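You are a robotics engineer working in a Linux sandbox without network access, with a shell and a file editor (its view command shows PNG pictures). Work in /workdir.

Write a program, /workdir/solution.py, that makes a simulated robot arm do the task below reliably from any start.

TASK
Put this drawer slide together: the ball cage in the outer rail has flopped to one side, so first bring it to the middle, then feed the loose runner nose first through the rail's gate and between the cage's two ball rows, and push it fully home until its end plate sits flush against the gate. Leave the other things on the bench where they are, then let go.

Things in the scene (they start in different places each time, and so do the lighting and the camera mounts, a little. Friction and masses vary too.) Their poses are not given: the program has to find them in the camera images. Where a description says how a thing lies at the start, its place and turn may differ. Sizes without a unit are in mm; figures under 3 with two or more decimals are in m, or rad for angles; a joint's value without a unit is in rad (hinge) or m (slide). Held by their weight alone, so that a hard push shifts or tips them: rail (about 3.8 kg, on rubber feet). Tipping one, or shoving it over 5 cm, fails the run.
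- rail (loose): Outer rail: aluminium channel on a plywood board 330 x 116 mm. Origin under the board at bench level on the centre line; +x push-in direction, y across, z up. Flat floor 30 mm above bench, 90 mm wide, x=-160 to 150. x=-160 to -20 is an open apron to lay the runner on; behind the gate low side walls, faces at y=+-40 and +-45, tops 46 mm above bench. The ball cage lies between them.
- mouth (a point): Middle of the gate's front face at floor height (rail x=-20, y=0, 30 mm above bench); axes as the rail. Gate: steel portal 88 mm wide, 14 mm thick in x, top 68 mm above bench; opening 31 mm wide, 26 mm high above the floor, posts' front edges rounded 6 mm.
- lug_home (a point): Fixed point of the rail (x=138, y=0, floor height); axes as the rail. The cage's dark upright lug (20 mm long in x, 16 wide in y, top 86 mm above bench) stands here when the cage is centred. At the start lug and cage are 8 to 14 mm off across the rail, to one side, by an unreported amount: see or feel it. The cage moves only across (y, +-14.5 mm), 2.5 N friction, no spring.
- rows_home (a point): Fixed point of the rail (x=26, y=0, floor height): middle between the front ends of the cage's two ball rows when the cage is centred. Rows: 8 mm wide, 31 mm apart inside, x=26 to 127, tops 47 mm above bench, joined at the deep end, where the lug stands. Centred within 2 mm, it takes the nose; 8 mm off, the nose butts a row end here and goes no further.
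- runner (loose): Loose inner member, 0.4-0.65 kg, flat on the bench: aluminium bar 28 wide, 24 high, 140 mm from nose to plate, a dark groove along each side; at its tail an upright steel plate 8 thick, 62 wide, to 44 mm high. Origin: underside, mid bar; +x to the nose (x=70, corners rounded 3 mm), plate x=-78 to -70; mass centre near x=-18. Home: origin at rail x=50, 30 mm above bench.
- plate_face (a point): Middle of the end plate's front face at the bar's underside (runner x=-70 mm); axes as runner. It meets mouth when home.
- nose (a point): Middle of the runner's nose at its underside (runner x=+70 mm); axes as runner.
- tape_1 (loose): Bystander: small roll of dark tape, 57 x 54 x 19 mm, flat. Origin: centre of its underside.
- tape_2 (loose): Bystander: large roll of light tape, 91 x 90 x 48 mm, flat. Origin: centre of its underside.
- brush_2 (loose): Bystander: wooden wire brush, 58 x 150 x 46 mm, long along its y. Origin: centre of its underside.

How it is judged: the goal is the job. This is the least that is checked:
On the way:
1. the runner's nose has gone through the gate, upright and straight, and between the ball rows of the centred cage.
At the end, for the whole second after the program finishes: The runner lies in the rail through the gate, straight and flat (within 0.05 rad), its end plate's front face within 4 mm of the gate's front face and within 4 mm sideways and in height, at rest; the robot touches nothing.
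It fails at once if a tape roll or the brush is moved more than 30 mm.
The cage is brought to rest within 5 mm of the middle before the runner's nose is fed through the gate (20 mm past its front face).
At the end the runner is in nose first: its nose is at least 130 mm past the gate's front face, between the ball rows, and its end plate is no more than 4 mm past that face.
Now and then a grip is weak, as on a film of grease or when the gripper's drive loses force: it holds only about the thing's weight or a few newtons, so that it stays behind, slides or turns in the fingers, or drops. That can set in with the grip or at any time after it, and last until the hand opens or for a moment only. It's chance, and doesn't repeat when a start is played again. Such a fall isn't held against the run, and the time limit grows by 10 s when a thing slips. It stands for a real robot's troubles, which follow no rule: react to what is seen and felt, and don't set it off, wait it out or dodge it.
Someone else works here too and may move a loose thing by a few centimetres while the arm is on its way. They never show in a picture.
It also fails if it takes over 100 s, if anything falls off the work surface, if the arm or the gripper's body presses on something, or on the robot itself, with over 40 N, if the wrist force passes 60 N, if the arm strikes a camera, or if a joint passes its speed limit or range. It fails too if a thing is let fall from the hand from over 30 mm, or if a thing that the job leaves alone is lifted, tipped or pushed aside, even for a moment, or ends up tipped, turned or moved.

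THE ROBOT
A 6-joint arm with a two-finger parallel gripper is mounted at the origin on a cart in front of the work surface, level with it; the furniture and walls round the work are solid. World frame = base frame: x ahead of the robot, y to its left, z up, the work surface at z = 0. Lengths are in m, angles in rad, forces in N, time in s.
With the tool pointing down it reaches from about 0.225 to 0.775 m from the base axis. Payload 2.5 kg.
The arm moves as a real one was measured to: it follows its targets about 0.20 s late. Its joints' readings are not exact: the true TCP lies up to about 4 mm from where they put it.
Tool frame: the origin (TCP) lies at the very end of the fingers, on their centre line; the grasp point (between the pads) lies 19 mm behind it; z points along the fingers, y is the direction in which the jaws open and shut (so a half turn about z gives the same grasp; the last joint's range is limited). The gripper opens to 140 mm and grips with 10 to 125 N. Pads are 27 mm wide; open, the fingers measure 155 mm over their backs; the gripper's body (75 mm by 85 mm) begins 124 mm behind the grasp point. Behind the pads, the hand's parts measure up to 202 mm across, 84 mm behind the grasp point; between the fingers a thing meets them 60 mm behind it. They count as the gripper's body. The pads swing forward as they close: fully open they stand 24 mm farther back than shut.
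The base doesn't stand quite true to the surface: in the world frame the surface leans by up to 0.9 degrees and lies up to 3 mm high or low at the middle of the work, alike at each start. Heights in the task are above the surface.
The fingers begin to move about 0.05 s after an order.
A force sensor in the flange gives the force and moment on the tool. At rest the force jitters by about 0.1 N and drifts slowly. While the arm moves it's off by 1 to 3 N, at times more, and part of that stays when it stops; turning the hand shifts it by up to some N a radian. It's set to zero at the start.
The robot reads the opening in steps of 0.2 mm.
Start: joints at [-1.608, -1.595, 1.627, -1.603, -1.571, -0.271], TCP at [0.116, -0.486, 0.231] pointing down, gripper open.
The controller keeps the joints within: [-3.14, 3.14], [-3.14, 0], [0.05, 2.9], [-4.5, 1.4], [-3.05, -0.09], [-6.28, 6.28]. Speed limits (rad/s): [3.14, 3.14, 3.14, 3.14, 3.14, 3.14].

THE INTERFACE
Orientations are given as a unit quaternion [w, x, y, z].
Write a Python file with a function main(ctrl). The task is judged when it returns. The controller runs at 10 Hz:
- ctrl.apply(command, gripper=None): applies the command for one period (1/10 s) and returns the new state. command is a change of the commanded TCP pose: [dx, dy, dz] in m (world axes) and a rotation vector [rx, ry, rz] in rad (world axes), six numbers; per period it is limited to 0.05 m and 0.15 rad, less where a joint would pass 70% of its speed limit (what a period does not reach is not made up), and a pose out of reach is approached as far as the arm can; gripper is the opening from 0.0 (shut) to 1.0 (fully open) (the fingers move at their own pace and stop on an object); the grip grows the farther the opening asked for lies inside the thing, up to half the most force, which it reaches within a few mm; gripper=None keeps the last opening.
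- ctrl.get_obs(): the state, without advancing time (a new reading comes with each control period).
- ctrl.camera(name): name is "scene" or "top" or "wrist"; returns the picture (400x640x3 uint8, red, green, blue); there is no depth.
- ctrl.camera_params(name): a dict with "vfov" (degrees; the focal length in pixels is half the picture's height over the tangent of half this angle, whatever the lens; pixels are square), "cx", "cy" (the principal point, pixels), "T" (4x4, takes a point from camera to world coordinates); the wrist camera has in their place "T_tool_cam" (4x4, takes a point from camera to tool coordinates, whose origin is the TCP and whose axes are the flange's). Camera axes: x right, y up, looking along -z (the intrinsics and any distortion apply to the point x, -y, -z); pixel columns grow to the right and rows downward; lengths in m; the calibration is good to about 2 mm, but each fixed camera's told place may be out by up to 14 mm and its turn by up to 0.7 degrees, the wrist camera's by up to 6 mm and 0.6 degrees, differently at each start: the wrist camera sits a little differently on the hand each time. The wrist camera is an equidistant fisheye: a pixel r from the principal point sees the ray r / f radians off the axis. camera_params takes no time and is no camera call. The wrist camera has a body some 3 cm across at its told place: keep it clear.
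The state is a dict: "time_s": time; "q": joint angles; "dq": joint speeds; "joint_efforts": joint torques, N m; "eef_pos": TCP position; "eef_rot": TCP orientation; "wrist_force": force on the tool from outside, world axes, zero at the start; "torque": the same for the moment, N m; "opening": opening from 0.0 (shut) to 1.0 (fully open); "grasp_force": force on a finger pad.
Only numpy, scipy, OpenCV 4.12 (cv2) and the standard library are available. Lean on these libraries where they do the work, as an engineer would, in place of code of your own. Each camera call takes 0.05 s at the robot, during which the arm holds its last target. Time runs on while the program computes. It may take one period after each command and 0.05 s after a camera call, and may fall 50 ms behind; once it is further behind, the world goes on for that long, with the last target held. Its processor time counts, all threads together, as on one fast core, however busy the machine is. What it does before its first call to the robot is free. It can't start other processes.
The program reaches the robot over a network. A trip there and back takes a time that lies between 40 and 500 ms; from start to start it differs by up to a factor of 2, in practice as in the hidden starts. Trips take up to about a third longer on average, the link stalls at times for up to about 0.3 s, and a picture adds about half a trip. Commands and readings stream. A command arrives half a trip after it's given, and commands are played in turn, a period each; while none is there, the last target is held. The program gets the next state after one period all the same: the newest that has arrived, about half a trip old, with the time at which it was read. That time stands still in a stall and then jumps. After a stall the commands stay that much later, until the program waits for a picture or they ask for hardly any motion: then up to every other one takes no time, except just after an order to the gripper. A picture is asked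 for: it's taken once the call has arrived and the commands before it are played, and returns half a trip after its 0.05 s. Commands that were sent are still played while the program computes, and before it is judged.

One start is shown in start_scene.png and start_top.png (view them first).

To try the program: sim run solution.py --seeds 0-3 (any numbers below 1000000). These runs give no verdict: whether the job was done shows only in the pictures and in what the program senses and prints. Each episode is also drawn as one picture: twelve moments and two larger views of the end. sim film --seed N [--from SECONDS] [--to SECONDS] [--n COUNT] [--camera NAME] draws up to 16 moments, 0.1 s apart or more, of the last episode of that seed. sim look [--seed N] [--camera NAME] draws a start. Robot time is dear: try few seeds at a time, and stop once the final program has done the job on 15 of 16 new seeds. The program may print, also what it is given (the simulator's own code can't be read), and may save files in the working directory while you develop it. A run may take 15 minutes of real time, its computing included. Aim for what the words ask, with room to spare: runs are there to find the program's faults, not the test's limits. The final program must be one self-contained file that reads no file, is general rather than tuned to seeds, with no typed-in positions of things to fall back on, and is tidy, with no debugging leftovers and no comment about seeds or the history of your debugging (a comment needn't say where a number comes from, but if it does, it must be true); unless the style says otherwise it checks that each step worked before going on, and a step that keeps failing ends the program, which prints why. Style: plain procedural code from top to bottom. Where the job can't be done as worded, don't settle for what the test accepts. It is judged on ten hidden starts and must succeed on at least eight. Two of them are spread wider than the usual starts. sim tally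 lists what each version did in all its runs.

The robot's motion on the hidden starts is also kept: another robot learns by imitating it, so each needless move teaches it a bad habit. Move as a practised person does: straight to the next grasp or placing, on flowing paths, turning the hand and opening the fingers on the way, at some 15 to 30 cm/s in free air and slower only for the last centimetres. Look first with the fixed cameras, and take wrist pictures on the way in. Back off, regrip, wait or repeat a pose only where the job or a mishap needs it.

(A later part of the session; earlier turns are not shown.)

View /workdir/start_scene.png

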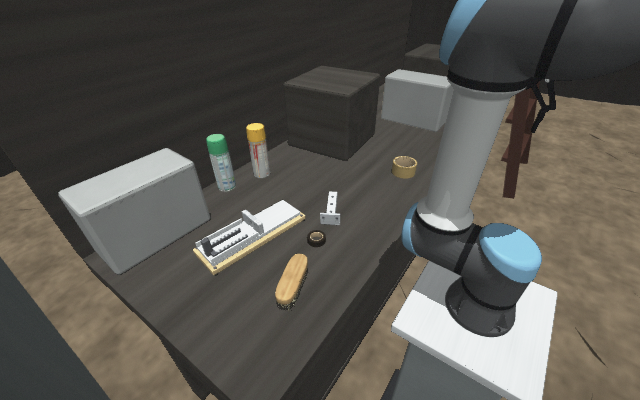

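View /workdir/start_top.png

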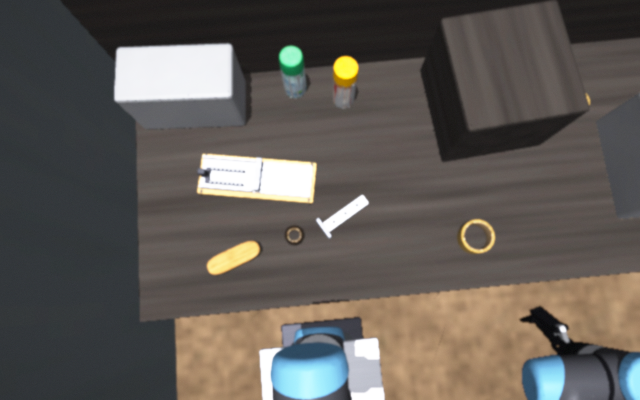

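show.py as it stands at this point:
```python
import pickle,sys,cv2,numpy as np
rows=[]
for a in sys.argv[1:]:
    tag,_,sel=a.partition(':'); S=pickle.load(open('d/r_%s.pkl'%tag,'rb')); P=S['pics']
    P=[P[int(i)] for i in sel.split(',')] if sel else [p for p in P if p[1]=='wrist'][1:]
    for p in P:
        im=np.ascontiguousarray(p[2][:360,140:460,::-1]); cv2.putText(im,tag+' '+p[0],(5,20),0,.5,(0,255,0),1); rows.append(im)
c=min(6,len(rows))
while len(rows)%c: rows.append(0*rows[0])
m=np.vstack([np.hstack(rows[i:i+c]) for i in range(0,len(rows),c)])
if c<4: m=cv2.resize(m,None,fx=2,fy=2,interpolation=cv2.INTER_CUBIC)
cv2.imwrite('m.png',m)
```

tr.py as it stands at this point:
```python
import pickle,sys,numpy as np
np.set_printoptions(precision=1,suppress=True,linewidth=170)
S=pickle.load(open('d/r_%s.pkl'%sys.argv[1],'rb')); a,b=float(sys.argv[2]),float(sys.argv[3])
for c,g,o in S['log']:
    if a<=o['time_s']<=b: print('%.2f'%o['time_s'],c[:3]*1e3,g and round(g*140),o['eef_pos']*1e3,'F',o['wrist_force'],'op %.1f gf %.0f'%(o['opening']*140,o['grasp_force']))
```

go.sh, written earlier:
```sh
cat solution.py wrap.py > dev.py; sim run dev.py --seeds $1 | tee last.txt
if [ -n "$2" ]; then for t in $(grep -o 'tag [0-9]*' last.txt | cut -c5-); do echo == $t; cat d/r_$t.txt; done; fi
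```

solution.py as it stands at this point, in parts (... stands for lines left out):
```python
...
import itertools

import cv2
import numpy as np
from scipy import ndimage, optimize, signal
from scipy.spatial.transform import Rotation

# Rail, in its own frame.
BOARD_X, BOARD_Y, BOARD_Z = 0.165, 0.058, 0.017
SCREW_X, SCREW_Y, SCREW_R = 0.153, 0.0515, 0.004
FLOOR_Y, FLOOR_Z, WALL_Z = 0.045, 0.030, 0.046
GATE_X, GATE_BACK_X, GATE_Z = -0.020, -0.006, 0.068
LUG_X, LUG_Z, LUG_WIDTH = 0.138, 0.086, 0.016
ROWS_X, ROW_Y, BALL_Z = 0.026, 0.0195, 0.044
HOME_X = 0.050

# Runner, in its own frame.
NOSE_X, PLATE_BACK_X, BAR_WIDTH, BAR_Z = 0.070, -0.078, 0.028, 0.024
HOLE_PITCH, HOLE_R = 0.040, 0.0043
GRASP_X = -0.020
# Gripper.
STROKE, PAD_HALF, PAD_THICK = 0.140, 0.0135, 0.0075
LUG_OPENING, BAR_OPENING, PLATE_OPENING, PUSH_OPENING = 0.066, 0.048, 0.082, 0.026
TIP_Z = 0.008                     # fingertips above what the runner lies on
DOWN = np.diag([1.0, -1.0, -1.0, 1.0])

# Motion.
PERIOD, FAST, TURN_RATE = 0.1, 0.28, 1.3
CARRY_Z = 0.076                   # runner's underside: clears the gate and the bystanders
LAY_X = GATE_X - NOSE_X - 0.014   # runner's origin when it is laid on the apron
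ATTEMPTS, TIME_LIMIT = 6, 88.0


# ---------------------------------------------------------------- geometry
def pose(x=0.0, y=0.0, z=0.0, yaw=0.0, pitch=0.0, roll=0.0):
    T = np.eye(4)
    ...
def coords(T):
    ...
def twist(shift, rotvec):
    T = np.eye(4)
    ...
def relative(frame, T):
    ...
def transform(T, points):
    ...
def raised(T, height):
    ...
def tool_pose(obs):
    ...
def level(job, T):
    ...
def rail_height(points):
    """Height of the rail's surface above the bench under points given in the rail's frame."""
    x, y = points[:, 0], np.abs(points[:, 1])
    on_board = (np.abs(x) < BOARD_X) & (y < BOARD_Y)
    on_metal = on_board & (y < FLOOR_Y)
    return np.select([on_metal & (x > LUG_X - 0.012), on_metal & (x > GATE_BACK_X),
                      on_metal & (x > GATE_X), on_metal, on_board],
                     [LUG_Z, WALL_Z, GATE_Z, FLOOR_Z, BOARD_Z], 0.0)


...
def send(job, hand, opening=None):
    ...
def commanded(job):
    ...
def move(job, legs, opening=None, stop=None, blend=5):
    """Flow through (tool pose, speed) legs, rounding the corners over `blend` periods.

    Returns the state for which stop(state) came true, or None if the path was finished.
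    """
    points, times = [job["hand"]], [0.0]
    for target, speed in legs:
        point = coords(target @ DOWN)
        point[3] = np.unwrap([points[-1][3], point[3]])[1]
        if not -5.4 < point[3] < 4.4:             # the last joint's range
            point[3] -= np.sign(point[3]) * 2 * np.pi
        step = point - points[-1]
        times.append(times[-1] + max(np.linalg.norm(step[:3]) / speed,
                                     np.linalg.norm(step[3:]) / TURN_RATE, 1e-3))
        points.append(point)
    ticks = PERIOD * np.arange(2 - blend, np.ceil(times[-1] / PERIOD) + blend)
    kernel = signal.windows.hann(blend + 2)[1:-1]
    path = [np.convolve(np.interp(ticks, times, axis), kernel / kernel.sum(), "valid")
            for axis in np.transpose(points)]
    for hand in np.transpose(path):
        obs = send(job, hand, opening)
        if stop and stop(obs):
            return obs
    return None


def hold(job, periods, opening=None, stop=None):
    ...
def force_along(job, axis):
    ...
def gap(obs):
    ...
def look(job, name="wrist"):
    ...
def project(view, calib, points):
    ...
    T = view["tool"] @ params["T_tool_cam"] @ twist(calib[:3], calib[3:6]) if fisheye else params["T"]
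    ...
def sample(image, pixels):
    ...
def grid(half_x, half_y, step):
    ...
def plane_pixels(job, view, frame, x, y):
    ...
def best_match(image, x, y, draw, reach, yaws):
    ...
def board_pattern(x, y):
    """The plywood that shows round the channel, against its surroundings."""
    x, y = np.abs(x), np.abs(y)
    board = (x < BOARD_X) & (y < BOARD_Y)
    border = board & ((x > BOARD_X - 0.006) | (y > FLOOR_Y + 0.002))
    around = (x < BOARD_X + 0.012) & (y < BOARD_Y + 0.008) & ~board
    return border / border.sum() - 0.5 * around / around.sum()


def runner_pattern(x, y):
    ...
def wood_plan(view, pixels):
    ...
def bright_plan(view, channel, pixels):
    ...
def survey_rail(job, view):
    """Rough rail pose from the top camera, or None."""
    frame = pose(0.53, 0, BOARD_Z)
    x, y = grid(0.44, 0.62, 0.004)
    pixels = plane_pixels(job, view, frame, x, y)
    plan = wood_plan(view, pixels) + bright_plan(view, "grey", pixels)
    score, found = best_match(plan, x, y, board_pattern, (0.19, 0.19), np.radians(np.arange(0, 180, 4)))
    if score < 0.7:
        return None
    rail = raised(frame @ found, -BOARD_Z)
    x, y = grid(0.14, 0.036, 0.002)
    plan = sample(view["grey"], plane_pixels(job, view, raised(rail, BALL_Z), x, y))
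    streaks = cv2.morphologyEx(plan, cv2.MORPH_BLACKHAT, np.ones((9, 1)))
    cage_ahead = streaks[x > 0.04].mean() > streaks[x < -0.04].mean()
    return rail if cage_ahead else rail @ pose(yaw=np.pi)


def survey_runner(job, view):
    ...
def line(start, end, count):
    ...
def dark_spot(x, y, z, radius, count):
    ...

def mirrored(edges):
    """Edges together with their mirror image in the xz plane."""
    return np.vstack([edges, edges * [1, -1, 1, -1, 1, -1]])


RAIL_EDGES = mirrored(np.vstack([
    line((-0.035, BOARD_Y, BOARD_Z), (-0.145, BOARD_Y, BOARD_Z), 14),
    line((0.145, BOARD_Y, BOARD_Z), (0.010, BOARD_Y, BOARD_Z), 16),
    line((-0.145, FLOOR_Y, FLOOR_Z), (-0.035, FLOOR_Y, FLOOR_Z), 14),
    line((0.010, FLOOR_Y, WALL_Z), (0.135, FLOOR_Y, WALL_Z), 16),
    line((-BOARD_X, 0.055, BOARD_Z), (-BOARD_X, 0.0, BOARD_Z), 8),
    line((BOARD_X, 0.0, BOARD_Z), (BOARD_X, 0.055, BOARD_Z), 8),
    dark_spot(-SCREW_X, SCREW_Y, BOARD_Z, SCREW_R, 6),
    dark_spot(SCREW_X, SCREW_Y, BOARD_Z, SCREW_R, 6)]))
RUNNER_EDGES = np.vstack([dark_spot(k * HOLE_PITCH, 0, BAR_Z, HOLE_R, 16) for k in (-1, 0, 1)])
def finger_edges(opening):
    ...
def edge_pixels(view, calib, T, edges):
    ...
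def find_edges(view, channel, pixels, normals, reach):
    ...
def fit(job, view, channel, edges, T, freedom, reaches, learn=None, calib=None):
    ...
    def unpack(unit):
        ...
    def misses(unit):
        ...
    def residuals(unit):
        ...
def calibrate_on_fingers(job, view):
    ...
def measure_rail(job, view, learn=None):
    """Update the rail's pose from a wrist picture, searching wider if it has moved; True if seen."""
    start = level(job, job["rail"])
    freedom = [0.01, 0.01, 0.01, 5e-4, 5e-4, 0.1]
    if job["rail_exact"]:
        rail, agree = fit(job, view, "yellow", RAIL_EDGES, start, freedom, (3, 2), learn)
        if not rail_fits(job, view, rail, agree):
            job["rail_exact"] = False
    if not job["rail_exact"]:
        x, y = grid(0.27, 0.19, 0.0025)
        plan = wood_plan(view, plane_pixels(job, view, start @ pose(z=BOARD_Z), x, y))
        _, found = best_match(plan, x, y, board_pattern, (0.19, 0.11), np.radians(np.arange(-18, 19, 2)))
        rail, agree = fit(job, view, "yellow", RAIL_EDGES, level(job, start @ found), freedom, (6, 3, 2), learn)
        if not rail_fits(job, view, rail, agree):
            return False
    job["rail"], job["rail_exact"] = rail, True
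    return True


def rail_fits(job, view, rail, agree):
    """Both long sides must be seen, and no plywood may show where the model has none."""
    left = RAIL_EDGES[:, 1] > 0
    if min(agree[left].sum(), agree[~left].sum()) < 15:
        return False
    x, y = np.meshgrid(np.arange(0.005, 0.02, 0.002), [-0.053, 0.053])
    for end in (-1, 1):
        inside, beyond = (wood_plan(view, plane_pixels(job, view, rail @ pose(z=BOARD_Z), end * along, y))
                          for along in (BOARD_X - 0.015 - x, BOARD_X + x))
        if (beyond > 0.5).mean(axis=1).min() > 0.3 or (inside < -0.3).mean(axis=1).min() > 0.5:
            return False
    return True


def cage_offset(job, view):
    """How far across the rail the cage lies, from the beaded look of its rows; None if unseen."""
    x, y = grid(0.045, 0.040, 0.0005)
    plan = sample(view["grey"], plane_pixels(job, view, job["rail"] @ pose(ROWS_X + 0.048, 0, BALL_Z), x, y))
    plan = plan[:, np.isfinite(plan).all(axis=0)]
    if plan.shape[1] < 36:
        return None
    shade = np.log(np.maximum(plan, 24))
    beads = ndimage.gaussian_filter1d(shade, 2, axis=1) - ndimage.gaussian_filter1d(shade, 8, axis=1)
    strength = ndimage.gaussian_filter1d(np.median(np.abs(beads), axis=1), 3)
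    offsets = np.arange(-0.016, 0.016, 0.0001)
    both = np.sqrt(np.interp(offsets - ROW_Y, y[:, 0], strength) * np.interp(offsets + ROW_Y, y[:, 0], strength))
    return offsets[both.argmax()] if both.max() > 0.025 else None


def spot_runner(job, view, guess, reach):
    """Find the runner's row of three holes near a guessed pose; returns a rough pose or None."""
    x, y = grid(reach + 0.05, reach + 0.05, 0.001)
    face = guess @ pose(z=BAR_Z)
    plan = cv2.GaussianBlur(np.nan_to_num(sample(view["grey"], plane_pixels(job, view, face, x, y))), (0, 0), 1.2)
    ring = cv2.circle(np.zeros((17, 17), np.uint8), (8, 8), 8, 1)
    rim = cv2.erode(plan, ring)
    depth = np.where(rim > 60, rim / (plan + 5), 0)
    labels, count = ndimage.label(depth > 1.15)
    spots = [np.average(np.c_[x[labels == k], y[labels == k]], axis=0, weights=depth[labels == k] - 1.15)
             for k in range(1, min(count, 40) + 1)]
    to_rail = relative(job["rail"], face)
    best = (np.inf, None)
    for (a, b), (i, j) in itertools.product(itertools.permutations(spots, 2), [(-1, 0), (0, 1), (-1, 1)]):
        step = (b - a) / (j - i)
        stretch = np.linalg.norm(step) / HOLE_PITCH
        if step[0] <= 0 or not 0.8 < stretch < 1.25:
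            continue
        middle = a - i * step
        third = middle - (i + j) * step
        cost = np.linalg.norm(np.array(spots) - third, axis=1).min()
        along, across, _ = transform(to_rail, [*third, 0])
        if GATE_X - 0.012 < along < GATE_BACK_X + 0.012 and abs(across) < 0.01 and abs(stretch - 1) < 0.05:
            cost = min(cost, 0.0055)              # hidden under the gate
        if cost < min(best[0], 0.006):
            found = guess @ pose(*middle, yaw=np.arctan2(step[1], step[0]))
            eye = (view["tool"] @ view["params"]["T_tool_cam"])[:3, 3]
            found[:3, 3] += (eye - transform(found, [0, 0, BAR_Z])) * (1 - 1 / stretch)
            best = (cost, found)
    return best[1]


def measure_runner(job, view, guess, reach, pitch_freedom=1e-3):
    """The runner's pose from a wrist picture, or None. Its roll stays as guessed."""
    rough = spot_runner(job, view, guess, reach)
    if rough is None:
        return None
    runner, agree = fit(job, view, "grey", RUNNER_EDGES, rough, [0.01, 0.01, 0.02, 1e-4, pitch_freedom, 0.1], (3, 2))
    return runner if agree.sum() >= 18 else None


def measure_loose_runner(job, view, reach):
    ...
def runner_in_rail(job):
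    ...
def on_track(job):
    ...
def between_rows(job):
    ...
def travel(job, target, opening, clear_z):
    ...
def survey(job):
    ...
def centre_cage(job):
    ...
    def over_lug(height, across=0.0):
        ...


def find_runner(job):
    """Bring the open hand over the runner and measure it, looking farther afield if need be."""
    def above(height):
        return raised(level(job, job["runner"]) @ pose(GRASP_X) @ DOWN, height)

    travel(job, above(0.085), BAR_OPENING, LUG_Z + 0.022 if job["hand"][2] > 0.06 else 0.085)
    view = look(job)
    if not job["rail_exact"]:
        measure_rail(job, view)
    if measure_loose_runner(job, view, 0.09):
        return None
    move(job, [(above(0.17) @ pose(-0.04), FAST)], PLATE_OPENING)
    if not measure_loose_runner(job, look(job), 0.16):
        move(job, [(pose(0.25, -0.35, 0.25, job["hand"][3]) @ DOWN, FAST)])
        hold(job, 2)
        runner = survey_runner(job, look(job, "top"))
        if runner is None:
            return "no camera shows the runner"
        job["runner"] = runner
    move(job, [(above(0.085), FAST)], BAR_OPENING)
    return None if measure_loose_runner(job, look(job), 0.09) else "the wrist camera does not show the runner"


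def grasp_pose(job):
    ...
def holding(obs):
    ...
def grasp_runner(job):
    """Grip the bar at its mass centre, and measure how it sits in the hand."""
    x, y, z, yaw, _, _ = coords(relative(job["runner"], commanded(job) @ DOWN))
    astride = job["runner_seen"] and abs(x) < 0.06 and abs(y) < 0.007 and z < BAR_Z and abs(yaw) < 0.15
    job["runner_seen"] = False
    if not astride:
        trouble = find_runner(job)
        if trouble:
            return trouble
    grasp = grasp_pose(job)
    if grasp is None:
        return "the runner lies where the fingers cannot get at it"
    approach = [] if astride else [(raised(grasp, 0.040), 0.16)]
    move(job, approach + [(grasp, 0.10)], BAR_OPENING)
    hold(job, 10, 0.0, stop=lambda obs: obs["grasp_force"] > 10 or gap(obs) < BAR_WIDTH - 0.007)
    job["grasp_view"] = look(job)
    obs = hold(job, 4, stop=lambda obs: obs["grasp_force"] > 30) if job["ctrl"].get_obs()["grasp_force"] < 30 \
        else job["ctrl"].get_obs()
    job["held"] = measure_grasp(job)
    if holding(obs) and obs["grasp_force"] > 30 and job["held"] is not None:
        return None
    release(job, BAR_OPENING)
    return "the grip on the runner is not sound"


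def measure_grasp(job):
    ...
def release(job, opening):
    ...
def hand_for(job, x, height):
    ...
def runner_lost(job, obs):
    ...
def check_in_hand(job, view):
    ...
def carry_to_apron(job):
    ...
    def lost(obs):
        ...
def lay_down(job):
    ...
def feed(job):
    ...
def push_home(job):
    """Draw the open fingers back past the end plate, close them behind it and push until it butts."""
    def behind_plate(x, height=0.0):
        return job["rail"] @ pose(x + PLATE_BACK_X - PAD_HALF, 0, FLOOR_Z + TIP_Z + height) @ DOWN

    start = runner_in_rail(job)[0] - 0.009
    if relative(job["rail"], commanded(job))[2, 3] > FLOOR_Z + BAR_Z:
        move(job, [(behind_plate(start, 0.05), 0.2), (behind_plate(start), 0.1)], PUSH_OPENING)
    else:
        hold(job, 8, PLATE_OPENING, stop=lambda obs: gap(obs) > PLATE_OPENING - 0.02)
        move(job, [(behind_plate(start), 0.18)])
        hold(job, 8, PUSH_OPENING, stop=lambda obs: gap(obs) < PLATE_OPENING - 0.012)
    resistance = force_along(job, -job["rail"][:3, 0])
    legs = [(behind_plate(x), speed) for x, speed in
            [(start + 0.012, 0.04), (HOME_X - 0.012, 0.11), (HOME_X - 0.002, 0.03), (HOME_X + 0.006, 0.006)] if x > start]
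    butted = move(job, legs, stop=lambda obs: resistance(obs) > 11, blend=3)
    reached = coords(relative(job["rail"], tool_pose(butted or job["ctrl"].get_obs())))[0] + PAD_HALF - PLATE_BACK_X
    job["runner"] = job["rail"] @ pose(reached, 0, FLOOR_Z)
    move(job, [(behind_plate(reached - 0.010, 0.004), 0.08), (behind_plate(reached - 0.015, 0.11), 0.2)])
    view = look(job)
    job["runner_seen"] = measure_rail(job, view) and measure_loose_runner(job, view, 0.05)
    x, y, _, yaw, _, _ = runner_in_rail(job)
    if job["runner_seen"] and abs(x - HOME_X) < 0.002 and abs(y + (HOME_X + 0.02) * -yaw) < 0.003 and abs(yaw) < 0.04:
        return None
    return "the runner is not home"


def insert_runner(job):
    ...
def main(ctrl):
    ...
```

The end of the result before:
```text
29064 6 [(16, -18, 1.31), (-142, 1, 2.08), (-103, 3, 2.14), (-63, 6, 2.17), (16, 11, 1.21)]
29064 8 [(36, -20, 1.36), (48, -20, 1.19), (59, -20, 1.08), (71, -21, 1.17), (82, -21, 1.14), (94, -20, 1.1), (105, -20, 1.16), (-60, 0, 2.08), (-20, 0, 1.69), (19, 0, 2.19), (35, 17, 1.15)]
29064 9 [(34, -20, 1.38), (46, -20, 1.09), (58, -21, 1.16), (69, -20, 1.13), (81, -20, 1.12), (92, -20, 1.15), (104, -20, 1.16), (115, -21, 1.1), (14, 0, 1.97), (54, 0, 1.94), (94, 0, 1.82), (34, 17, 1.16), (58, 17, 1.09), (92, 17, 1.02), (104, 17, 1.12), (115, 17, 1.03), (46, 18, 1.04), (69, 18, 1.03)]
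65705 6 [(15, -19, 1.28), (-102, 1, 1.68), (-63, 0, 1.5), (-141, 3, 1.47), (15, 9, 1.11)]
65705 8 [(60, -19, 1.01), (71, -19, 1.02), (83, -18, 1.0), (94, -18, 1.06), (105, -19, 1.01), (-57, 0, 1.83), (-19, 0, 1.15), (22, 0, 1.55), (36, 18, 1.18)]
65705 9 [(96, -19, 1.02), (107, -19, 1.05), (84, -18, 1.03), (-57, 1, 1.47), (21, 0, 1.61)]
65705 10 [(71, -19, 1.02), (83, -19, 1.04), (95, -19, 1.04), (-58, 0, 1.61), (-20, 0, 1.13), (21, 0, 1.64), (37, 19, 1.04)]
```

```bash
cd /workdir; python3 - <<'E'
s=open('solution.py').read()
def R(a,b):
    global s
    assert s.count(a)==1,(s.count(a),a); s=s.replace(a,b)
R('''BOARD_X, BOARD_Y, BOARD_Z = 0.165, 0.058, 0.017
SCREW_X, SCREW_Y, SCREW_R = 0.153, 0.0515, 0.004
''','''BOARD_MID = -0.005                # the board and its screws are symmetric about this x
BOARD_X, BOARD_Y, BOARD_Z = 0.165, 0.058, 0.017
SCREW_X, SCREW_Y, SCREW_R = 0.153, 0.0515, 0.004
''')
R("on_board = (np.abs(x) < BOARD_X)","on_board = (np.abs(x - BOARD_MID) < BOARD_X)")
R("x, y = np.abs(x), np.abs(y)","x, y = np.abs(x - BOARD_MID), np.abs(y)")
R("rail if cage_ahead else rail @ pose(yaw=np.pi)","rail if cage_ahead else rail @ pose(2 * BOARD_MID, yaw=np.pi)")
R('''    line((-BOARD_X, 0.055, BOARD_Z), (-BOARD_X, 0.0, BOARD_Z), 8),
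    line((BOARD_X, 0.0, BOARD_Z), (BOARD_X, 0.055, BOARD_Z), 8),
    dark_spot(-SCREW_X, SCREW_Y, BOARD_Z, SCREW_R, 6),
    dark_spot(SCREW_X, SCREW_Y, BOARD_Z, SCREW_R, 6)]))''','''    line((BOARD_MID - BOARD_X, 0.055, BOARD_Z), (BOARD_MID - BOARD_X, 0.0, BOARD_Z), 8),
    line((BOARD_MID + BOARD_X, 0.0, BOARD_Z), (BOARD_MID + BOARD_X, 0.055, BOARD_Z), 8),
    dark_spot(BOARD_MID - SCREW_X, SCREW_Y, BOARD_Z, SCREW_R, 6),
    dark_spot(BOARD_MID + SCREW_X, SCREW_Y, BOARD_Z, SCREW_R, 6)]))''')
R("(-0.035, BOARD_Y, BOARD_Z), (-0.145,","(-0.040, BOARD_Y, BOARD_Z), (-0.150,")
R("(0.145, BOARD_Y, BOARD_Z), (0.010,","(0.140, BOARD_Y, BOARD_Z), (0.005,")
R("(-0.145, FLOOR_Y, FLOOR_Z), (-0.035,","(-0.150, FLOOR_Y, FLOOR_Z), (-0.040,")
R("(0.010, FLOOR_Y, WALL_Z), (0.135,","(0.005, FLOOR_Y, WALL_Z), (0.130,")
R("rail @ pose(z=BOARD_Z), end * along","rail @ pose(BOARD_MID, 0, BOARD_Z), end * along")
R("grid(0.27, 0.19, 0.0025)","grid(0.27, 0.19, 0.003)")
R("np.arange(-18, 19, 2)","np.arange(-21, 22, 3)")
R("(6, 3, 2), learn","(8, 3, 2), learn")
R("pose(ROWS_X + 0.048, 0, BALL_Z)","pose(ROWS_X + 0.045, 0, BALL_Z)")
R('''    offsets = np.arange(-0.016, 0.016, 0.0001)
    both = np.sqrt(np.interp(offsets - ROW_Y, y[:, 0], strength) * np.interp(offsets + ROW_Y, y[:, 0], strength))
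''','''    offsets = np.arange(-0.016, 0.016, 0.0005)
    both = np.sqrt(np.interp(offsets - ROW_Y, y[:, 0], strength) * np.interp(offsets + ROW_Y, y[:, 0], strength))
''')
a=s.index("def spot_runner"); b=s.index("def measure_runner")
s=s[:a]+'''def find_holes(job, view, face, reach):
    """Round dark spots in bright metal about a plane's origin: their places and contrasts, clearest first."""
    x, y = grid(reach, reach, 0.001)
    plan = cv2.GaussianBlur(np.nan_to_num(sample(view["grey"], plane_pixels(job, view, face, x, y))), (0, 0), 0.8)
    rim = cv2.erode(plan, cv2.circle(np.zeros((17, 17), np.uint8), (8, 8), 8, 1))
    core = cv2.dilate(plan, cv2.getStructuringElement(cv2.MORPH_ELLIPSE, (5, 5)))
    contrast = np.where(rim > 60, rim / (core + 5) - 1, 0)
    _, labels, _, centres = cv2.connectedComponentsWithStats((contrast > 0.05).astype(np.uint8))
    peaks = np.array([contrast[labels == k].max() for k in range(1, len(centres))])
    clearest = np.argsort(-peaks)[:12]
    return centres[1:][clearest] * 0.001 + [x[0, 0], y[0, 0]], peaks[clearest]


def spot_runner(job, view, guess, reach):
    """Find the runner's row of three holes near a guessed pose; returns a rough pose or None."""
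    face = guess @ pose(z=BAR_Z)
    spots, contrasts = find_holes(job, view, face, reach + HOLE_PITCH + 0.01)
    clear = np.flatnonzero(contrasts > 0.25)      # the gaps between the cage's balls are fainter
    best = (0.0, None)
    for (a, b), (i, j) in itertools.product(itertools.permutations(clear, 2), [(-1, 0), (0, 1), (-1, 1)]):
        step = (spots[b] - spots[a]) / (j - i)
        stretch = np.linalg.norm(step) / HOLE_PITCH
        if step[0] <= 0 or not 0.8 < stretch < 1.25:
            continue
        middle = spots[a] - i * step
        third = middle - (i + j) * step
        third_contrast = contrasts[np.linalg.norm(spots - third, axis=1) < 0.005].max(initial=0.0)
        along, across, _ = transform(relative(job["rail"], face), [*third, 0])
        under_gate = GATE_X - 0.014 < along < GATE_BACK_X + 0.014 and abs(across) < 0.01 and abs(stretch - 1) < 0.05
        score = contrasts[a] + contrasts[b] + third_contrast
        if (third_contrast > 0 or under_gate) and score > best[0]:
            found = guess @ pose(*middle, yaw=np.arctan2(step[1], step[0]))
            eye = (view["tool"] @ view["params"]["T_tool_cam"])[:3, 3]
            found[:3, 3] += (eye - transform(found, [0, 0, BAR_Z])) * (1 - 1 / stretch)
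            best = (score, found)
    return best[1]


'''+s[b:]
R('''                                     np.linalg.norm(step[3:]) / TURN_RATE, 1e-3))''','''                                     turn / TURN_RATE, (turn + distance / 0.33) / 2.0, 1e-3))''')
R('''        times.append(times[-1] + max(np.linalg.norm(step[:3]) / speed,
                                     turn''','''        distance, turn = np.linalg.norm(step[:3]), np.linalg.norm(step[3:])
        # The third term allows for the last joint also having to undo the base's swing.
        times.append(times[-1] + max(distance / speed, turn''')
R("0.1, 0.28, 1.3","0.1, 0.28, 1.42")
R('''    hold(job, 10, 0.0, stop=lambda obs: obs["grasp_force"] > 10 or gap(obs) < BAR_WIDTH - 0.007)
    job["grasp_view"] = look(job)
    obs = hold(job, 4, stop=lambda obs: obs["grasp_force"] > 30) if job["ctrl"].get_obs()["grasp_force"] < 30 \\
        else job["ctrl"].get_obs()
    job["held"] = measure_grasp(job)
    if holding(obs) and obs["grasp_force"] > 30 and job["held"] is not None:''','''    hold(job, 1)
    hold(job, 10, 0.0, stop=lambda obs: obs["grasp_force"] > 30 or gap(obs) < BAR_WIDTH - 0.007)
    job["grasp_view"] = look(job)
    job["held"] = measure_grasp(job)
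    obs = job["ctrl"].get_obs()
    if holding(obs) and obs["grasp_force"] > 30 and job["held"] is not None:''')
R("travel(job, above(0.085), BAR","travel(job, above(0.072), BAR")
R("[(above(0.085), FAST)]","[(above(0.072), FAST)]")
R("butted = move(job, legs, stop=lambda obs: resistance(obs) > 11, blend=3)","butted = move(job, legs, stop=lambda obs: resistance(obs) > 8, blend=3)")
R("(HOME_X - 0.002, 0.03), (HOME_X + 0.006, 0.006)","(HOME_X - 0.001, 0.03), (HOME_X + 0.007, 0.005)")
open('solution.py','w').write(s)
E
sh go.sh 0-3 v
```

```text
seed 0: ran (23.25 s, 0.19 s of it while the program computed)
  peaks (forces smoothed over 0.04 s; joint_speed as a share of its limit): {'wrist_N': 20.03, 'joint_speed': 0.46}
  printed:
    tag 29064
    Done: the runner is home.
seed 1: ran (23.81 s, 0.14 s of it while the program computed)
  peaks (forces smoothed over 0.04 s; joint_speed as a share of its limit): {'wrist_N': 18.11, 'joint_speed': 0.44}
  printed:
    tag 65705
    Done: the runner is home.
seed 2: ran (26.22 s, 0.3 s of it while the program computed)
  peaks (forces smoothed over 0.04 s; joint_speed as a share of its limit): {'wrist_N': 16.02, 'joint_speed': 0.52}; upsets: ['runner was moved 19 mm at 8.1 s']
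  printed:
    tag 05526
    Done: the runner is home.
seed 3: ran (32.96 s, 0.57 s of it while the program computed)
  peaks (forces smoothed over 0.04 s; joint_speed as a share of its limit): {'wrist_N': 21.09, 'joint_speed': 0.52}; upsets: ['runner was moved 25 mm at 1.7 s']
  printed:
    tag 05638
     10.2 grasp_runner -> the grip on the runner is not sound  (523ms)
    Trouble: the grip on the runner is not sound
     13.5 grasp_runner -> the grip on the runner is not sound  (661ms)
    Trouble: the grip on the runner is not sound
     16.8 grasp_runner -> the grip on the runner is not sound  (671ms)
    Trouble: the grip on the runner is not sound
    Done: the runner is home.
seed 0 drawn, picture: /workdir/pics/film_8_0.png
seed 1 drawn, picture: /workdir/pics/film_8_1.png
seed 2 drawn, picture: /workdir/pics/film_8_2.png
seed 3 drawn, picture: /workdir/pics/film_8_3.png
4 run
== 29064
  0.2 survey_rail -> [610.0 28.0 0.0 | 76.00 0.00 0.00]  (168ms)
  0.2 survey_runner -> [448.0 -92.0 0.0 | -102.00 0.00 0.00]  (99ms)
  0.4 calibrate_on_fingers -> True cal -1.0 5.1 -1.6 | -0.17 0.05 -0.29 0.00 0.00 (84ms)
  4.1 measure_rail -> True [601.1 31.0 5.4 | 79.17 -0.52 -1.13]cal -1.8 4.8 -1.3 | -0.06 -0.15 -0.28 0.30 -1.21 tool_y -17.0 (254ms)
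  5.8 measure_rail -> True [600.3 29.8 4.4 | 79.20 -0.58 -1.18]cal -1.9 4.7 -1.3 | -0.06 -0.16 -0.27 0.34 -1.27 tool_y -0.7 (75ms)
  5.8 cage_offset -> 0.00mm  (9ms)
  5.9 centre_cage -> None  (540ms)
  7.8 measure_loose_runner -> True [443.9 -93.4 0.4 | -100.82 0.58 1.18] in rail [-150.3 130.6 0.2 | 179.97 0.00 -0.00] flat True (48ms)
  9.3 measure_grasp -> [19.5 0.1 7.6 | 0.05 -0.02 180.00] [19.5 -0.1 -7.6 | -0.05 0.02 -0.00] (24ms)
  9.3 grasp_runner -> None  (220ms)
 12.7 measure_rail -> True [601.2 28.9 5.2 | 78.56 -0.23 -1.05]cal -2.3 3.6 -1.0 | 0.25 -0.28 -0.27 0.02 -1.07 tool_y 2.9 (107ms)
 12.7 measure_grasp -> [19.8 0.1 7.3 | 0.02 0.33 -180.00] [19.8 -0.1 -7.3 | -0.02 -0.33 0.00] (27ms)
 12.7 cage_offset -> -0.50mm  (4ms)
 12.7 check_in_hand -> True [19.8 -0.1 -7.3 | -0.02 -0.33 0.00] flat True (43ms)
 13.6 carry_to_apron -> None  (302ms)
 13.8 measure_rail -> True [599.5 29.2 4.6 | 79.13 -0.19 -1.07]cal -2.2 3.6 -1.0 | 0.27 -0.26 -0.28 -0.01 -1.09 tool_y 0.1 (87ms)
 13.8 check_in_hand -> True [19.8 -0.1 -7.3 | -0.02 -0.33 0.00] flat True (33ms)
 14.6 lay_down -> None floor 0.47mm (183ms)
 17.2 measure_rail -> True [599.5 28.6 4.8 | 79.17 -0.20 -1.07]cal -2.2 3.6 -1.0 | 0.27 -0.26 -0.28 -0.01 -1.09 tool_y 0.2 (31ms)
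 17.2 measure_loose_runner -> True [594.7 9.4 34.9 | 79.22 -0.19 -1.07] in rail [-19.7 0.5 30.1 | 0.04 0.00 -0.00] flat True (41ms)
 17.2 feed -> None  (154ms)
 21.9 measure_rail -> True [599.8 30.5 7.1 | 79.15 -0.19 -1.07]cal -2.2 3.6 -1.0 | 0.27 -0.26 -0.28 -0.01 -1.09 tool_y -0.4 (31ms)
 21.9 measure_loose_runner -> True [607.8 79.4 34.6 | 79.20 -0.20 -1.07] in rail [49.6 0.9 27.4 | 0.05 -0.01 -0.00] flat True (43ms)
 21.9 push_home -> None  (195ms)
== 65705
  0.2 survey_rail -> [626.0 72.0 0.0 | 100.00 0.00 0.00]  (154ms)
  0.2 survey_runner -> [452.0 -40.0 0.0 | -60.00 0.00 0.00]  (123ms)
  0.5 calibrate_on_fingers -> True cal 3.9 4.2 -0.8 | -0.18 -0.06 -0.18 0.00 0.00 (63ms)
  4.3 measure_rail -> True [634.7 58.4 4.6 | 100.64 -0.39 -1.67]cal 2.7 4.0 -0.5 | -0.12 -0.36 -0.16 0.69 -1.57 tool_y 7.6 (255ms)
  6.1 measure_rail -> True [635.1 57.5 4.1 | 100.64 -0.40 -1.61]cal 2.7 3.9 -0.5 | -0.11 -0.36 -0.16 0.70 -1.51 tool_y 0.2 (63ms)
  6.1 cage_offset -> 0.50mm  (7ms)
  6.2 centre_cage -> None  (577ms)
  8.1 measure_loose_runner -> True [461.5 -56.1 2.1 | -60.58 -0.14 1.66] in rail [-79.7 191.6 4.0 | -161.21 -0.00 0.00] flat True (58ms)
  9.8 measure_grasp -> [20.9 -0.1 8.4 | -0.12 -0.07 -180.00] [20.9 0.1 -8.4 | 0.12 0.07 0.00] (23ms)
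  9.8 grasp_runner -> None  (229ms)
 12.9 measure_rail -> True [634.6 57.4 6.0 | 100.48 0.05 -1.72]cal 3.1 2.6 -0.4 | 0.27 -0.25 -0.18 0.27 -1.70 tool_y 2.7 (78ms)
 12.9 measure_grasp -> [21.3 -0.0 8.2 | -0.07 0.39 180.00] [21.3 0.0 -8.2 | 0.07 -0.39 -0.00] (29ms)
 12.9 cage_offset -> 1.00mm  (7ms)
 12.9 check_in_hand -> True [21.3 0.0 -8.2 | 0.07 -0.39 -0.00] flat True (31ms)
 13.8 carry_to_apron -> None  (256ms)
 14.0 measure_rail -> True [634.4 56.6 5.8 | 100.57 0.08 -1.75]cal 3.3 2.5 -0.4 | 0.30 -0.22 -0.18 0.25 -1.74 tool_y 0.0 (79ms)
 14.0 check_in_hand -> True [21.3 0.0 -8.2 | 0.07 -0.39 -0.00] flat True (30ms)
 14.8 lay_down -> None floor 0.69mm (166ms)
 17.5 measure_rail -> True [634.8 55.7 5.4 | 100.55 0.08 -1.75]cal 3.3 2.5 -0.4 | 0.30 -0.22 -0.18 0.25 -1.74 tool_y 0.2 (31ms)
 17.5 measure_loose_runner -> True [636.6 38.2 35.9 | 100.61 0.08 -1.75] in rail [-17.6 0.5 30.5 | 0.05 -0.00 -0.00] flat True (43ms)
 17.5 feed -> None  (168ms)
 22.4 measure_rail -> True [634.9 58.0 7.0 | 100.56 0.08 -1.75]cal 3.3 2.5 -0.4 | 0.30 -0.22 -0.18 0.25 -1.74 tool_y 0.2 (35ms)
 22.4 measure_loose_runner -> True [623.7 106.6 36.8 | 100.64 0.08 -1.75] in rail [49.8 1.2 29.9 | 0.08 -0.00 0.00] flat True (38ms)
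 22.4 push_home -> None  (199ms)
== 05526
  0.3 survey_rail -> [658.0 92.0 0.0 | 80.00 0.00 0.00]  (115ms)
  0.3 survey_runner -> [516.0 -244.0 0.0 | -138.00 0.00 0.00]  (111ms)
  0.4 calibrate_on_fingers -> True cal -1.1 5.3 1.1 | -0.08 0.11 0.22 0.00 0.00 (101ms)
  4.4 measure_rail -> True [642.8 95.7 5.2 | 80.80 -0.20 -0.80]cal -1.7 5.2 1.2 | -0.05 -0.04 0.23 0.07 -0.82 tool_y -14.1 (234ms)
  6.1 measure_rail -> True [642.2 94.2 5.1 | 80.81 -0.36 -0.78]cal -1.7 5.1 1.3 | -0.02 -0.04 0.23 0.23 -0.83 tool_y -0.4 (79ms)
  6.1 cage_offset -> -0.50mm  (6ms)
  6.2 centre_cage -> None  (542ms)
  8.8 measure_loose_runner -> False [500.8 -240.3 5.2 | -138.00 0.00 0.00] in rail [-352.7 86.2 3.5 | 141.19 -0.77 -0.38] flat True (19ms)
  9.9 measure_loose_runner -> True [523.1 -254.1 -6.7 | -132.82 8.03 0.44] in rail [-362.9 62.1 -8.7 | 146.31 7.29 -0.01] flat False (235ms)
 11.0 measure_loose_runner -> True [521.4 -256.6 2.3 | -135.10 0.75 0.42] in rail [-365.6 63.2 0.3 | 144.08 -0.00 0.00] flat True (59ms)
 12.5 measure_grasp -> [20.0 -0.2 8.7 | -0.21 0.00 180.00] [20.0 0.2 -8.7 | 0.21 -0.00 -0.00] (35ms)
 12.5 grasp_runner -> None  (617ms)
 15.4 measure_rail -> True [643.5 94.9 5.7 | 80.34 -0.08 -1.07]cal -0.6 4.2 1.2 | 0.23 0.23 0.20 -0.10 -1.06 tool_y 1.0 (87ms)
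 15.4 measure_grasp -> [20.1 -0.1 8.7 | -0.13 0.07 180.00] [20.1 0.1 -8.7 | 0.13 -0.07 -0.00] (33ms)
 15.4 cage_offset -> -0.50mm  (6ms)
 15.5 check_in_hand -> True [20.1 0.1 -8.7 | 0.13 -0.07 -0.00] flat True (32ms)
 16.4 carry_to_apron -> None  (261ms)
 16.6 measure_rail -> True [642.1 93.2 5.0 | 80.78 -0.11 -1.14]cal -0.4 4.3 1.2 | 0.20 0.29 0.19 -0.08 -1.14 tool_y 0.1 (111ms)
 16.6 check_in_hand -> True [20.1 0.1 -8.7 | 0.13 -0.07 -0.00] flat True (38ms)
 17.5 lay_down -> None floor 0.17mm (213ms)
 20.2 measure_rail -> True [642.1 93.3 4.8 | 80.82 -0.11 -1.14]cal -0.4 4.3 1.2 | 0.20 0.29 0.19 -0.08 -1.14 tool_y -0.1 (30ms)
 20.2 measure_loose_runner -> True [638.1 73.6 35.2 | 80.89 -0.10 -1.13] in rail [-20.0 0.2 30.4 | 0.07 0.01 0.00] flat True (43ms)
 20.2 feed -> None  (177ms)
 24.9 measure_rail -> True [642.5 95.4 7.3 | 80.76 -0.10 -1.14]cal -0.4 4.3 1.2 | 0.20 0.29 0.19 -0.08 -1.14 tool_y -0.3 (31ms)
 24.9 measure_loose_runner -> True [649.4 144.1 35.3 | 80.75 -0.11 -1.13] in rail [49.1 0.4 27.9 | -0.00 -0.00 0.00] flat True (51ms)
 24.9 push_home -> None  (233ms)
== 05638
  0.2 survey_rail -> [662.0 -72.0 0.0 | 92.00 0.00 0.00]  (151ms)
  0.2 survey_runner -> [464.0 -268.0 0.0 | 180.00 0.00 0.00]  (123ms)
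  0.4 calibrate_on_fingers -> True cal -0.1 1.7 -3.3 | -0.19 -0.07 -0.27 0.00 0.00 (87ms)
  4.0 measure_rail -> True [660.0 -56.2 5.3 | 91.97 -0.28 -1.10]cal -1.0 1.5 -3.1 | -0.14 -0.28 -0.26 0.32 -1.09 tool_y 5.1 (262ms)
  5.6 measure_rail -> True [659.6 -57.3 4.3 | 91.99 -0.41 -1.09]cal -1.0 1.5 -3.1 | -0.12 -0.28 -0.26 0.44 -1.08 tool_y -0.5 (83ms)
  5.6 cage_offset -> -0.50mm  (9ms)
  5.7 centre_cage -> None  (614ms)
  8.0 measure_loose_runner -> True [448.4 -234.0 2.2 | -177.06 1.10 -0.39] in rail [-169.2 217.3 3.3 | 90.95 0.00 0.00] flat True (58ms)
  9.7 measure_grasp -> None  (4ms)
 10.2 measure_rail -> False [659.6 -57.3 4.3 | 91.99 -0.41 -1.09]cal -1.0 1.5 -3.1 | -0.12 -0.28 -0.26 0.44 -1.08 tool_y 197.2 (239ms)
 10.2 measure_loose_runner -> False [448.4 -234.0 2.2 | -177.06 1.10 -0.39] in rail [-169.2 217.3 3.3 | 90.95 0.00 0.00] flat True (17ms)
 10.2 grasp_runner -> the grip on the runner is not sound  (523ms)
 11.4 measure_rail -> False [659.6 -57.3 4.3 | 91.99 -0.41 -1.09]cal -1.0 1.5 -3.1 | -0.12 -0.28 -0.26 0.44 -1.08 tool_y 195.9 (211ms)
 11.4 measure_loose_runner -> True [449.0 -233.8 1.3 | -177.08 1.10 -0.39] in rail [-169.1 216.7 2.4 | 90.94 0.00 0.00] flat True (66ms)
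 13.0 measure_grasp -> None  (8ms)
 13.5 measure_rail -> False [659.6 -57.3 4.3 | 91.99 -0.41 -1.09]cal -1.0 1.5 -3.1 | -0.12 -0.28 -0.26 0.44 -1.08 tool_y 196.7 (187ms)
 13.5 measure_loose_runner -> False [449.0 -233.8 1.3 | -177.08 1.10 -0.39] in rail [-169.1 216.7 2.4 | 90.94 0.00 0.00] flat True (23ms)
 13.5 grasp_runner -> the grip on the runner is not sound  (661ms)
 14.7 measure_rail -> False [659.6 -57.3 4.3 | 91.99 -0.41 -1.09]cal -1.0 1.5 -3.1 | -0.12 -0.28 -0.26 0.44 -1.08 tool_y 195.3 (217ms)
 14.7 measure_loose_runner -> True [449.1 -233.8 1.2 | -177.01 1.10 -0.39] in rail [-169.1 216.6 2.3 | 91.00 0.00 0.00] flat True (50ms)
 16.3 measure_grasp -> None  (7ms)
 16.8 measure_rail -> False [659.6 -57.3 4.3 | 91.99 -0.41 -1.09]cal -1.0 1.5 -3.1 | -0.12 -0.28 -0.26 0.44 -1.08 tool_y 196.5 (206ms)
 16.8 measure_loose_runner -> False [449.1 -233.8 1.2 | -177.01 1.10 -0.39] in rail [-169.1 216.6 2.3 | 91.00 0.00 0.00] flat True (19ms)
 16.8 grasp_runner -> the grip on the runner is not sound  (671ms)
 18.0 measure_rail -> False [659.6 -57.3 4.3 | 91.99 -0.41 -1.09]cal -1.0 1.5 -3.1 | -0.12 -0.28 -0.26 0.44 -1.08 tool_y 195.1 (198ms)
 18.0 measure_loose_runner -> True [449.5 -233.9 1.7 | -177.01 1.10 -0.39] in rail [-169.2 216.1 2.8 | 91.00 0.00 0.00] flat True (46ms)
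 19.6 measure_grasp -> [20.6 0.1 8.0 | 0.30 0.05 -180.00] [20.6 -0.1 -8.0 | -0.30 -0.05 0.00] (32ms)
 19.6 grasp_runner -> None  (400ms)
 21.9 measure_rail -> True [660.0 -58.9 5.8 | 91.89 -0.04 -1.20]cal -0.6 0.3 -3.0 | 0.20 -0.17 -0.27 0.08 -1.20 tool_y 7.6 (254ms)
 21.9 measure_grasp -> [20.6 0.1 8.4 | 0.31 -0.05 180.00] [20.6 -0.1 -8.4 | -0.31 0.05 -0.00] (31ms)
 21.9 cage_offset -> -0.50mm  (7ms)
 21.9 check_in_hand -> True [20.6 -0.1 -8.4 | -0.31 0.05 -0.00] flat True (28ms)
 22.8 carry_to_apron -> None  (429ms)
 23.0 measure_rail -> True [659.7 -58.3 5.4 | 91.94 -0.02 -1.23]cal -0.5 0.3 -3.0 | 0.22 -0.15 -0.27 0.06 -1.23 tool_y 0.2 (65ms)
 23.0 check_in_hand -> True [20.6 -0.1 -8.4 | -0.31 0.05 -0.00] flat True (38ms)
 23.8 lay_down -> None floor 0.96mm (170ms)
 26.5 measure_rail -> True [659.7 -60.0 5.2 | 91.91 -0.02 -1.23]cal -0.5 0.3 -3.0 | 0.22 -0.15 -0.27 0.06 -1.23 tool_y -0.1 (38ms)
 26.5 measure_loose_runner -> True [659.1 -77.3 36.7 | 92.17 -0.02 -1.23] in rail [-17.3 0.5 31.6 | 0.26 -0.00 -0.00] flat True (44ms)
 26.5 feed -> None  (194ms)
 31.6 measure_rail -> True [660.0 -57.8 5.9 | 91.94 -0.02 -1.23]cal -0.5 0.3 -3.0 | 0.22 -0.15 -0.27 0.06 -1.23 tool_y 0.2 (31ms)
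 31.6 measure_loose_runner -> True [657.0 -7.9 34.0 | 91.60 -0.03 -1.23] in rail [50.1 0.7 28.1 | -0.34 -0.00 -0.00] flat True (39ms)
 31.6 push_home -> None  (228ms)
```

```bash
cd /workdir; python3 show.py 05526:4,5,6 05638:4,5,6; cp m.png m2.png; python3 - <<'E'
import pickle,cv2,numpy as np
r=[]
for t,i in(('05526',4),('05526',5),('05638',5),('05638',4)):
    im=pickle.load(open('d/r_%s.pkl'%t,'rb'))['pics'][i][2]; r.append(cv2.resize(im[60:300,230:360,::-1],None,fx=3.5,fy=3.5,interpolation=cv2.INTER_CUBIC))
cv2.imwrite('m.png',np.hstack(r))
E
python3 tr.py 05526 7.4 9; python3 tr.py 05526 22.8 24.2
```

View /workdir/m.png

```text
7.44 [ -8.6 -26.6  -2.1] 48 [622.4 100.1 103.7] F [-0.9 -1.5  0.2] op 48.0 gf 0
7.53 [ -8.6 -26.6  -2.1] 48 [614.6  75.8 101.8] F [-0.5 -1.2  0.3] op 48.0 gf 0
7.63 [ -8.6 -26.6  -2.1] 48 [606.   49.3  99.7] F [-0.7 -1.1 -0.2] op 48.0 gf 0
7.73 [ -8.6 -26.6  -2.1] 48 [597.4  22.8  97.6] F [-1.3 -1.  -0.4] op 48.0 gf 0
7.83 [ -8.6 -26.6  -2.1] 48 [588.8  -3.8  95.4] F [-1.5 -2.4 -0.1] op 48.0 gf 0
7.92 [ -8.6 -26.6  -2.1] 48 [581.  -28.1  93.5] F [-1.8 -1.2  0.5] op 48.0 gf 0
8.03 [ -8.6 -26.6  -2.1] 48 [571.6 -56.8  91.1] F [-1.6 -0.6  0.3] op 48.0 gf 0
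8.14 [ -8.6 -26.6  -2.1] 48 [562.4 -85.6  88.9] F [-1.4 -1.   0.5] op 48.0 gf 0
8.24 [ -8.2 -25.4  -2. ] 48 [ 553.8 -112.1   86.7] F [-1.5 -0.7 -0.3] op 48.0 gf 0
8.33 [ -6.8 -20.9  -1.7] 48 [ 545.9 -136.3   84.8] F [-1.5 -1.1  0.3] op 48.0 gf 0
8.43 [ -4.2 -13.1  -1. ] 48 [ 537.6 -162.2   82.7] F [-1.3 -2.  -0.4] op 48.0 gf 0
8.53 [-1.8 -5.4 -0.4] 48 [ 530.4 -183.9   81. ] F [-1.2 -2.2 -0.1] op 48.0 gf 0
8.64 [-0.3 -1.1 -0.1] 48 [ 523.1 -205.5   79.2] F [-1.3 -2.8 -0.2] op 48.0 gf 0
8.93 [0.7 0.6 2.2] 82 [ 516.2 -225.2   77.6] F [-1.8 -1.3 -0.3] op 48.0 gf 0
22.89 [0.1 0.9 0. ] None [633.7  45.8  42.9] F [-3.9  0.7  1.6] op 26.1 gf 1
22.99 [0.1 0.5 0. ] None [634.2  48.5  42.9] F [-3.9  1.1  1.1] op 26.1 gf 1
23.10 [0.1 0.5 0. ] None [634.5  50.5  42.9] F [-3.7  1.1  1.5] op 26.1 gf 1
23.19 [0.1 0.5 0. ] None [634.7  51.5  42.9] F [-3.6  0.8  1.6] op 26.1 gf 1
23.29 [0.1 0.5 0. ] None [634.8  52.2  42.9] F [-3.8  0.9  1.8] op 26.1 gf 1
23.38 [0.1 0.5 0. ] None [634.9  52.5  42.9] F [-4.5 -2.   1.9] op 26.1 gf 2
23.48 [0.1 0.5 0. ] None [634.9  52.6  42.9] F [-5.7 -5.   2.7] op 26.1 gf 4
23.59 [0.1 0.5 0. ] None [634.9  52.6  42.9] F [-6.5 -7.8  3.4] op 26.1 gf 5
23.69 [-0.1 -0.6  0.2] None [634.9  52.7  43. ] F [ -8.  -10.6   3.8] op 26.1 gf 7
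23.78 [-0.4 -2.3  1.2] None [635.   52.8  43. ] F [ -8.6 -12.7   4.1] op 26.1 gf 8
23.89 [-0.7 -4.   4.4] None [634.9  52.6  43. ] F [ -6.9 -11.5   1.2] op 26.1 gf 7
23.99 [-0.8 -4.   9.9] None [634.7  52.4  43.3] F [-3.6 -2.9 -4.2] op 26.1 gf 3
24.10 [-0.7 -2.6 15.5] None [634.3  51.   46.3] F [-3.2  2.5 -0.7] op 26.1 gf 0
24.20 [-0.6 -1.3 19. ] None [633.6  47.7  52.6] F [-3.3  2.2 -0.4] op 26.1 gf 0
```

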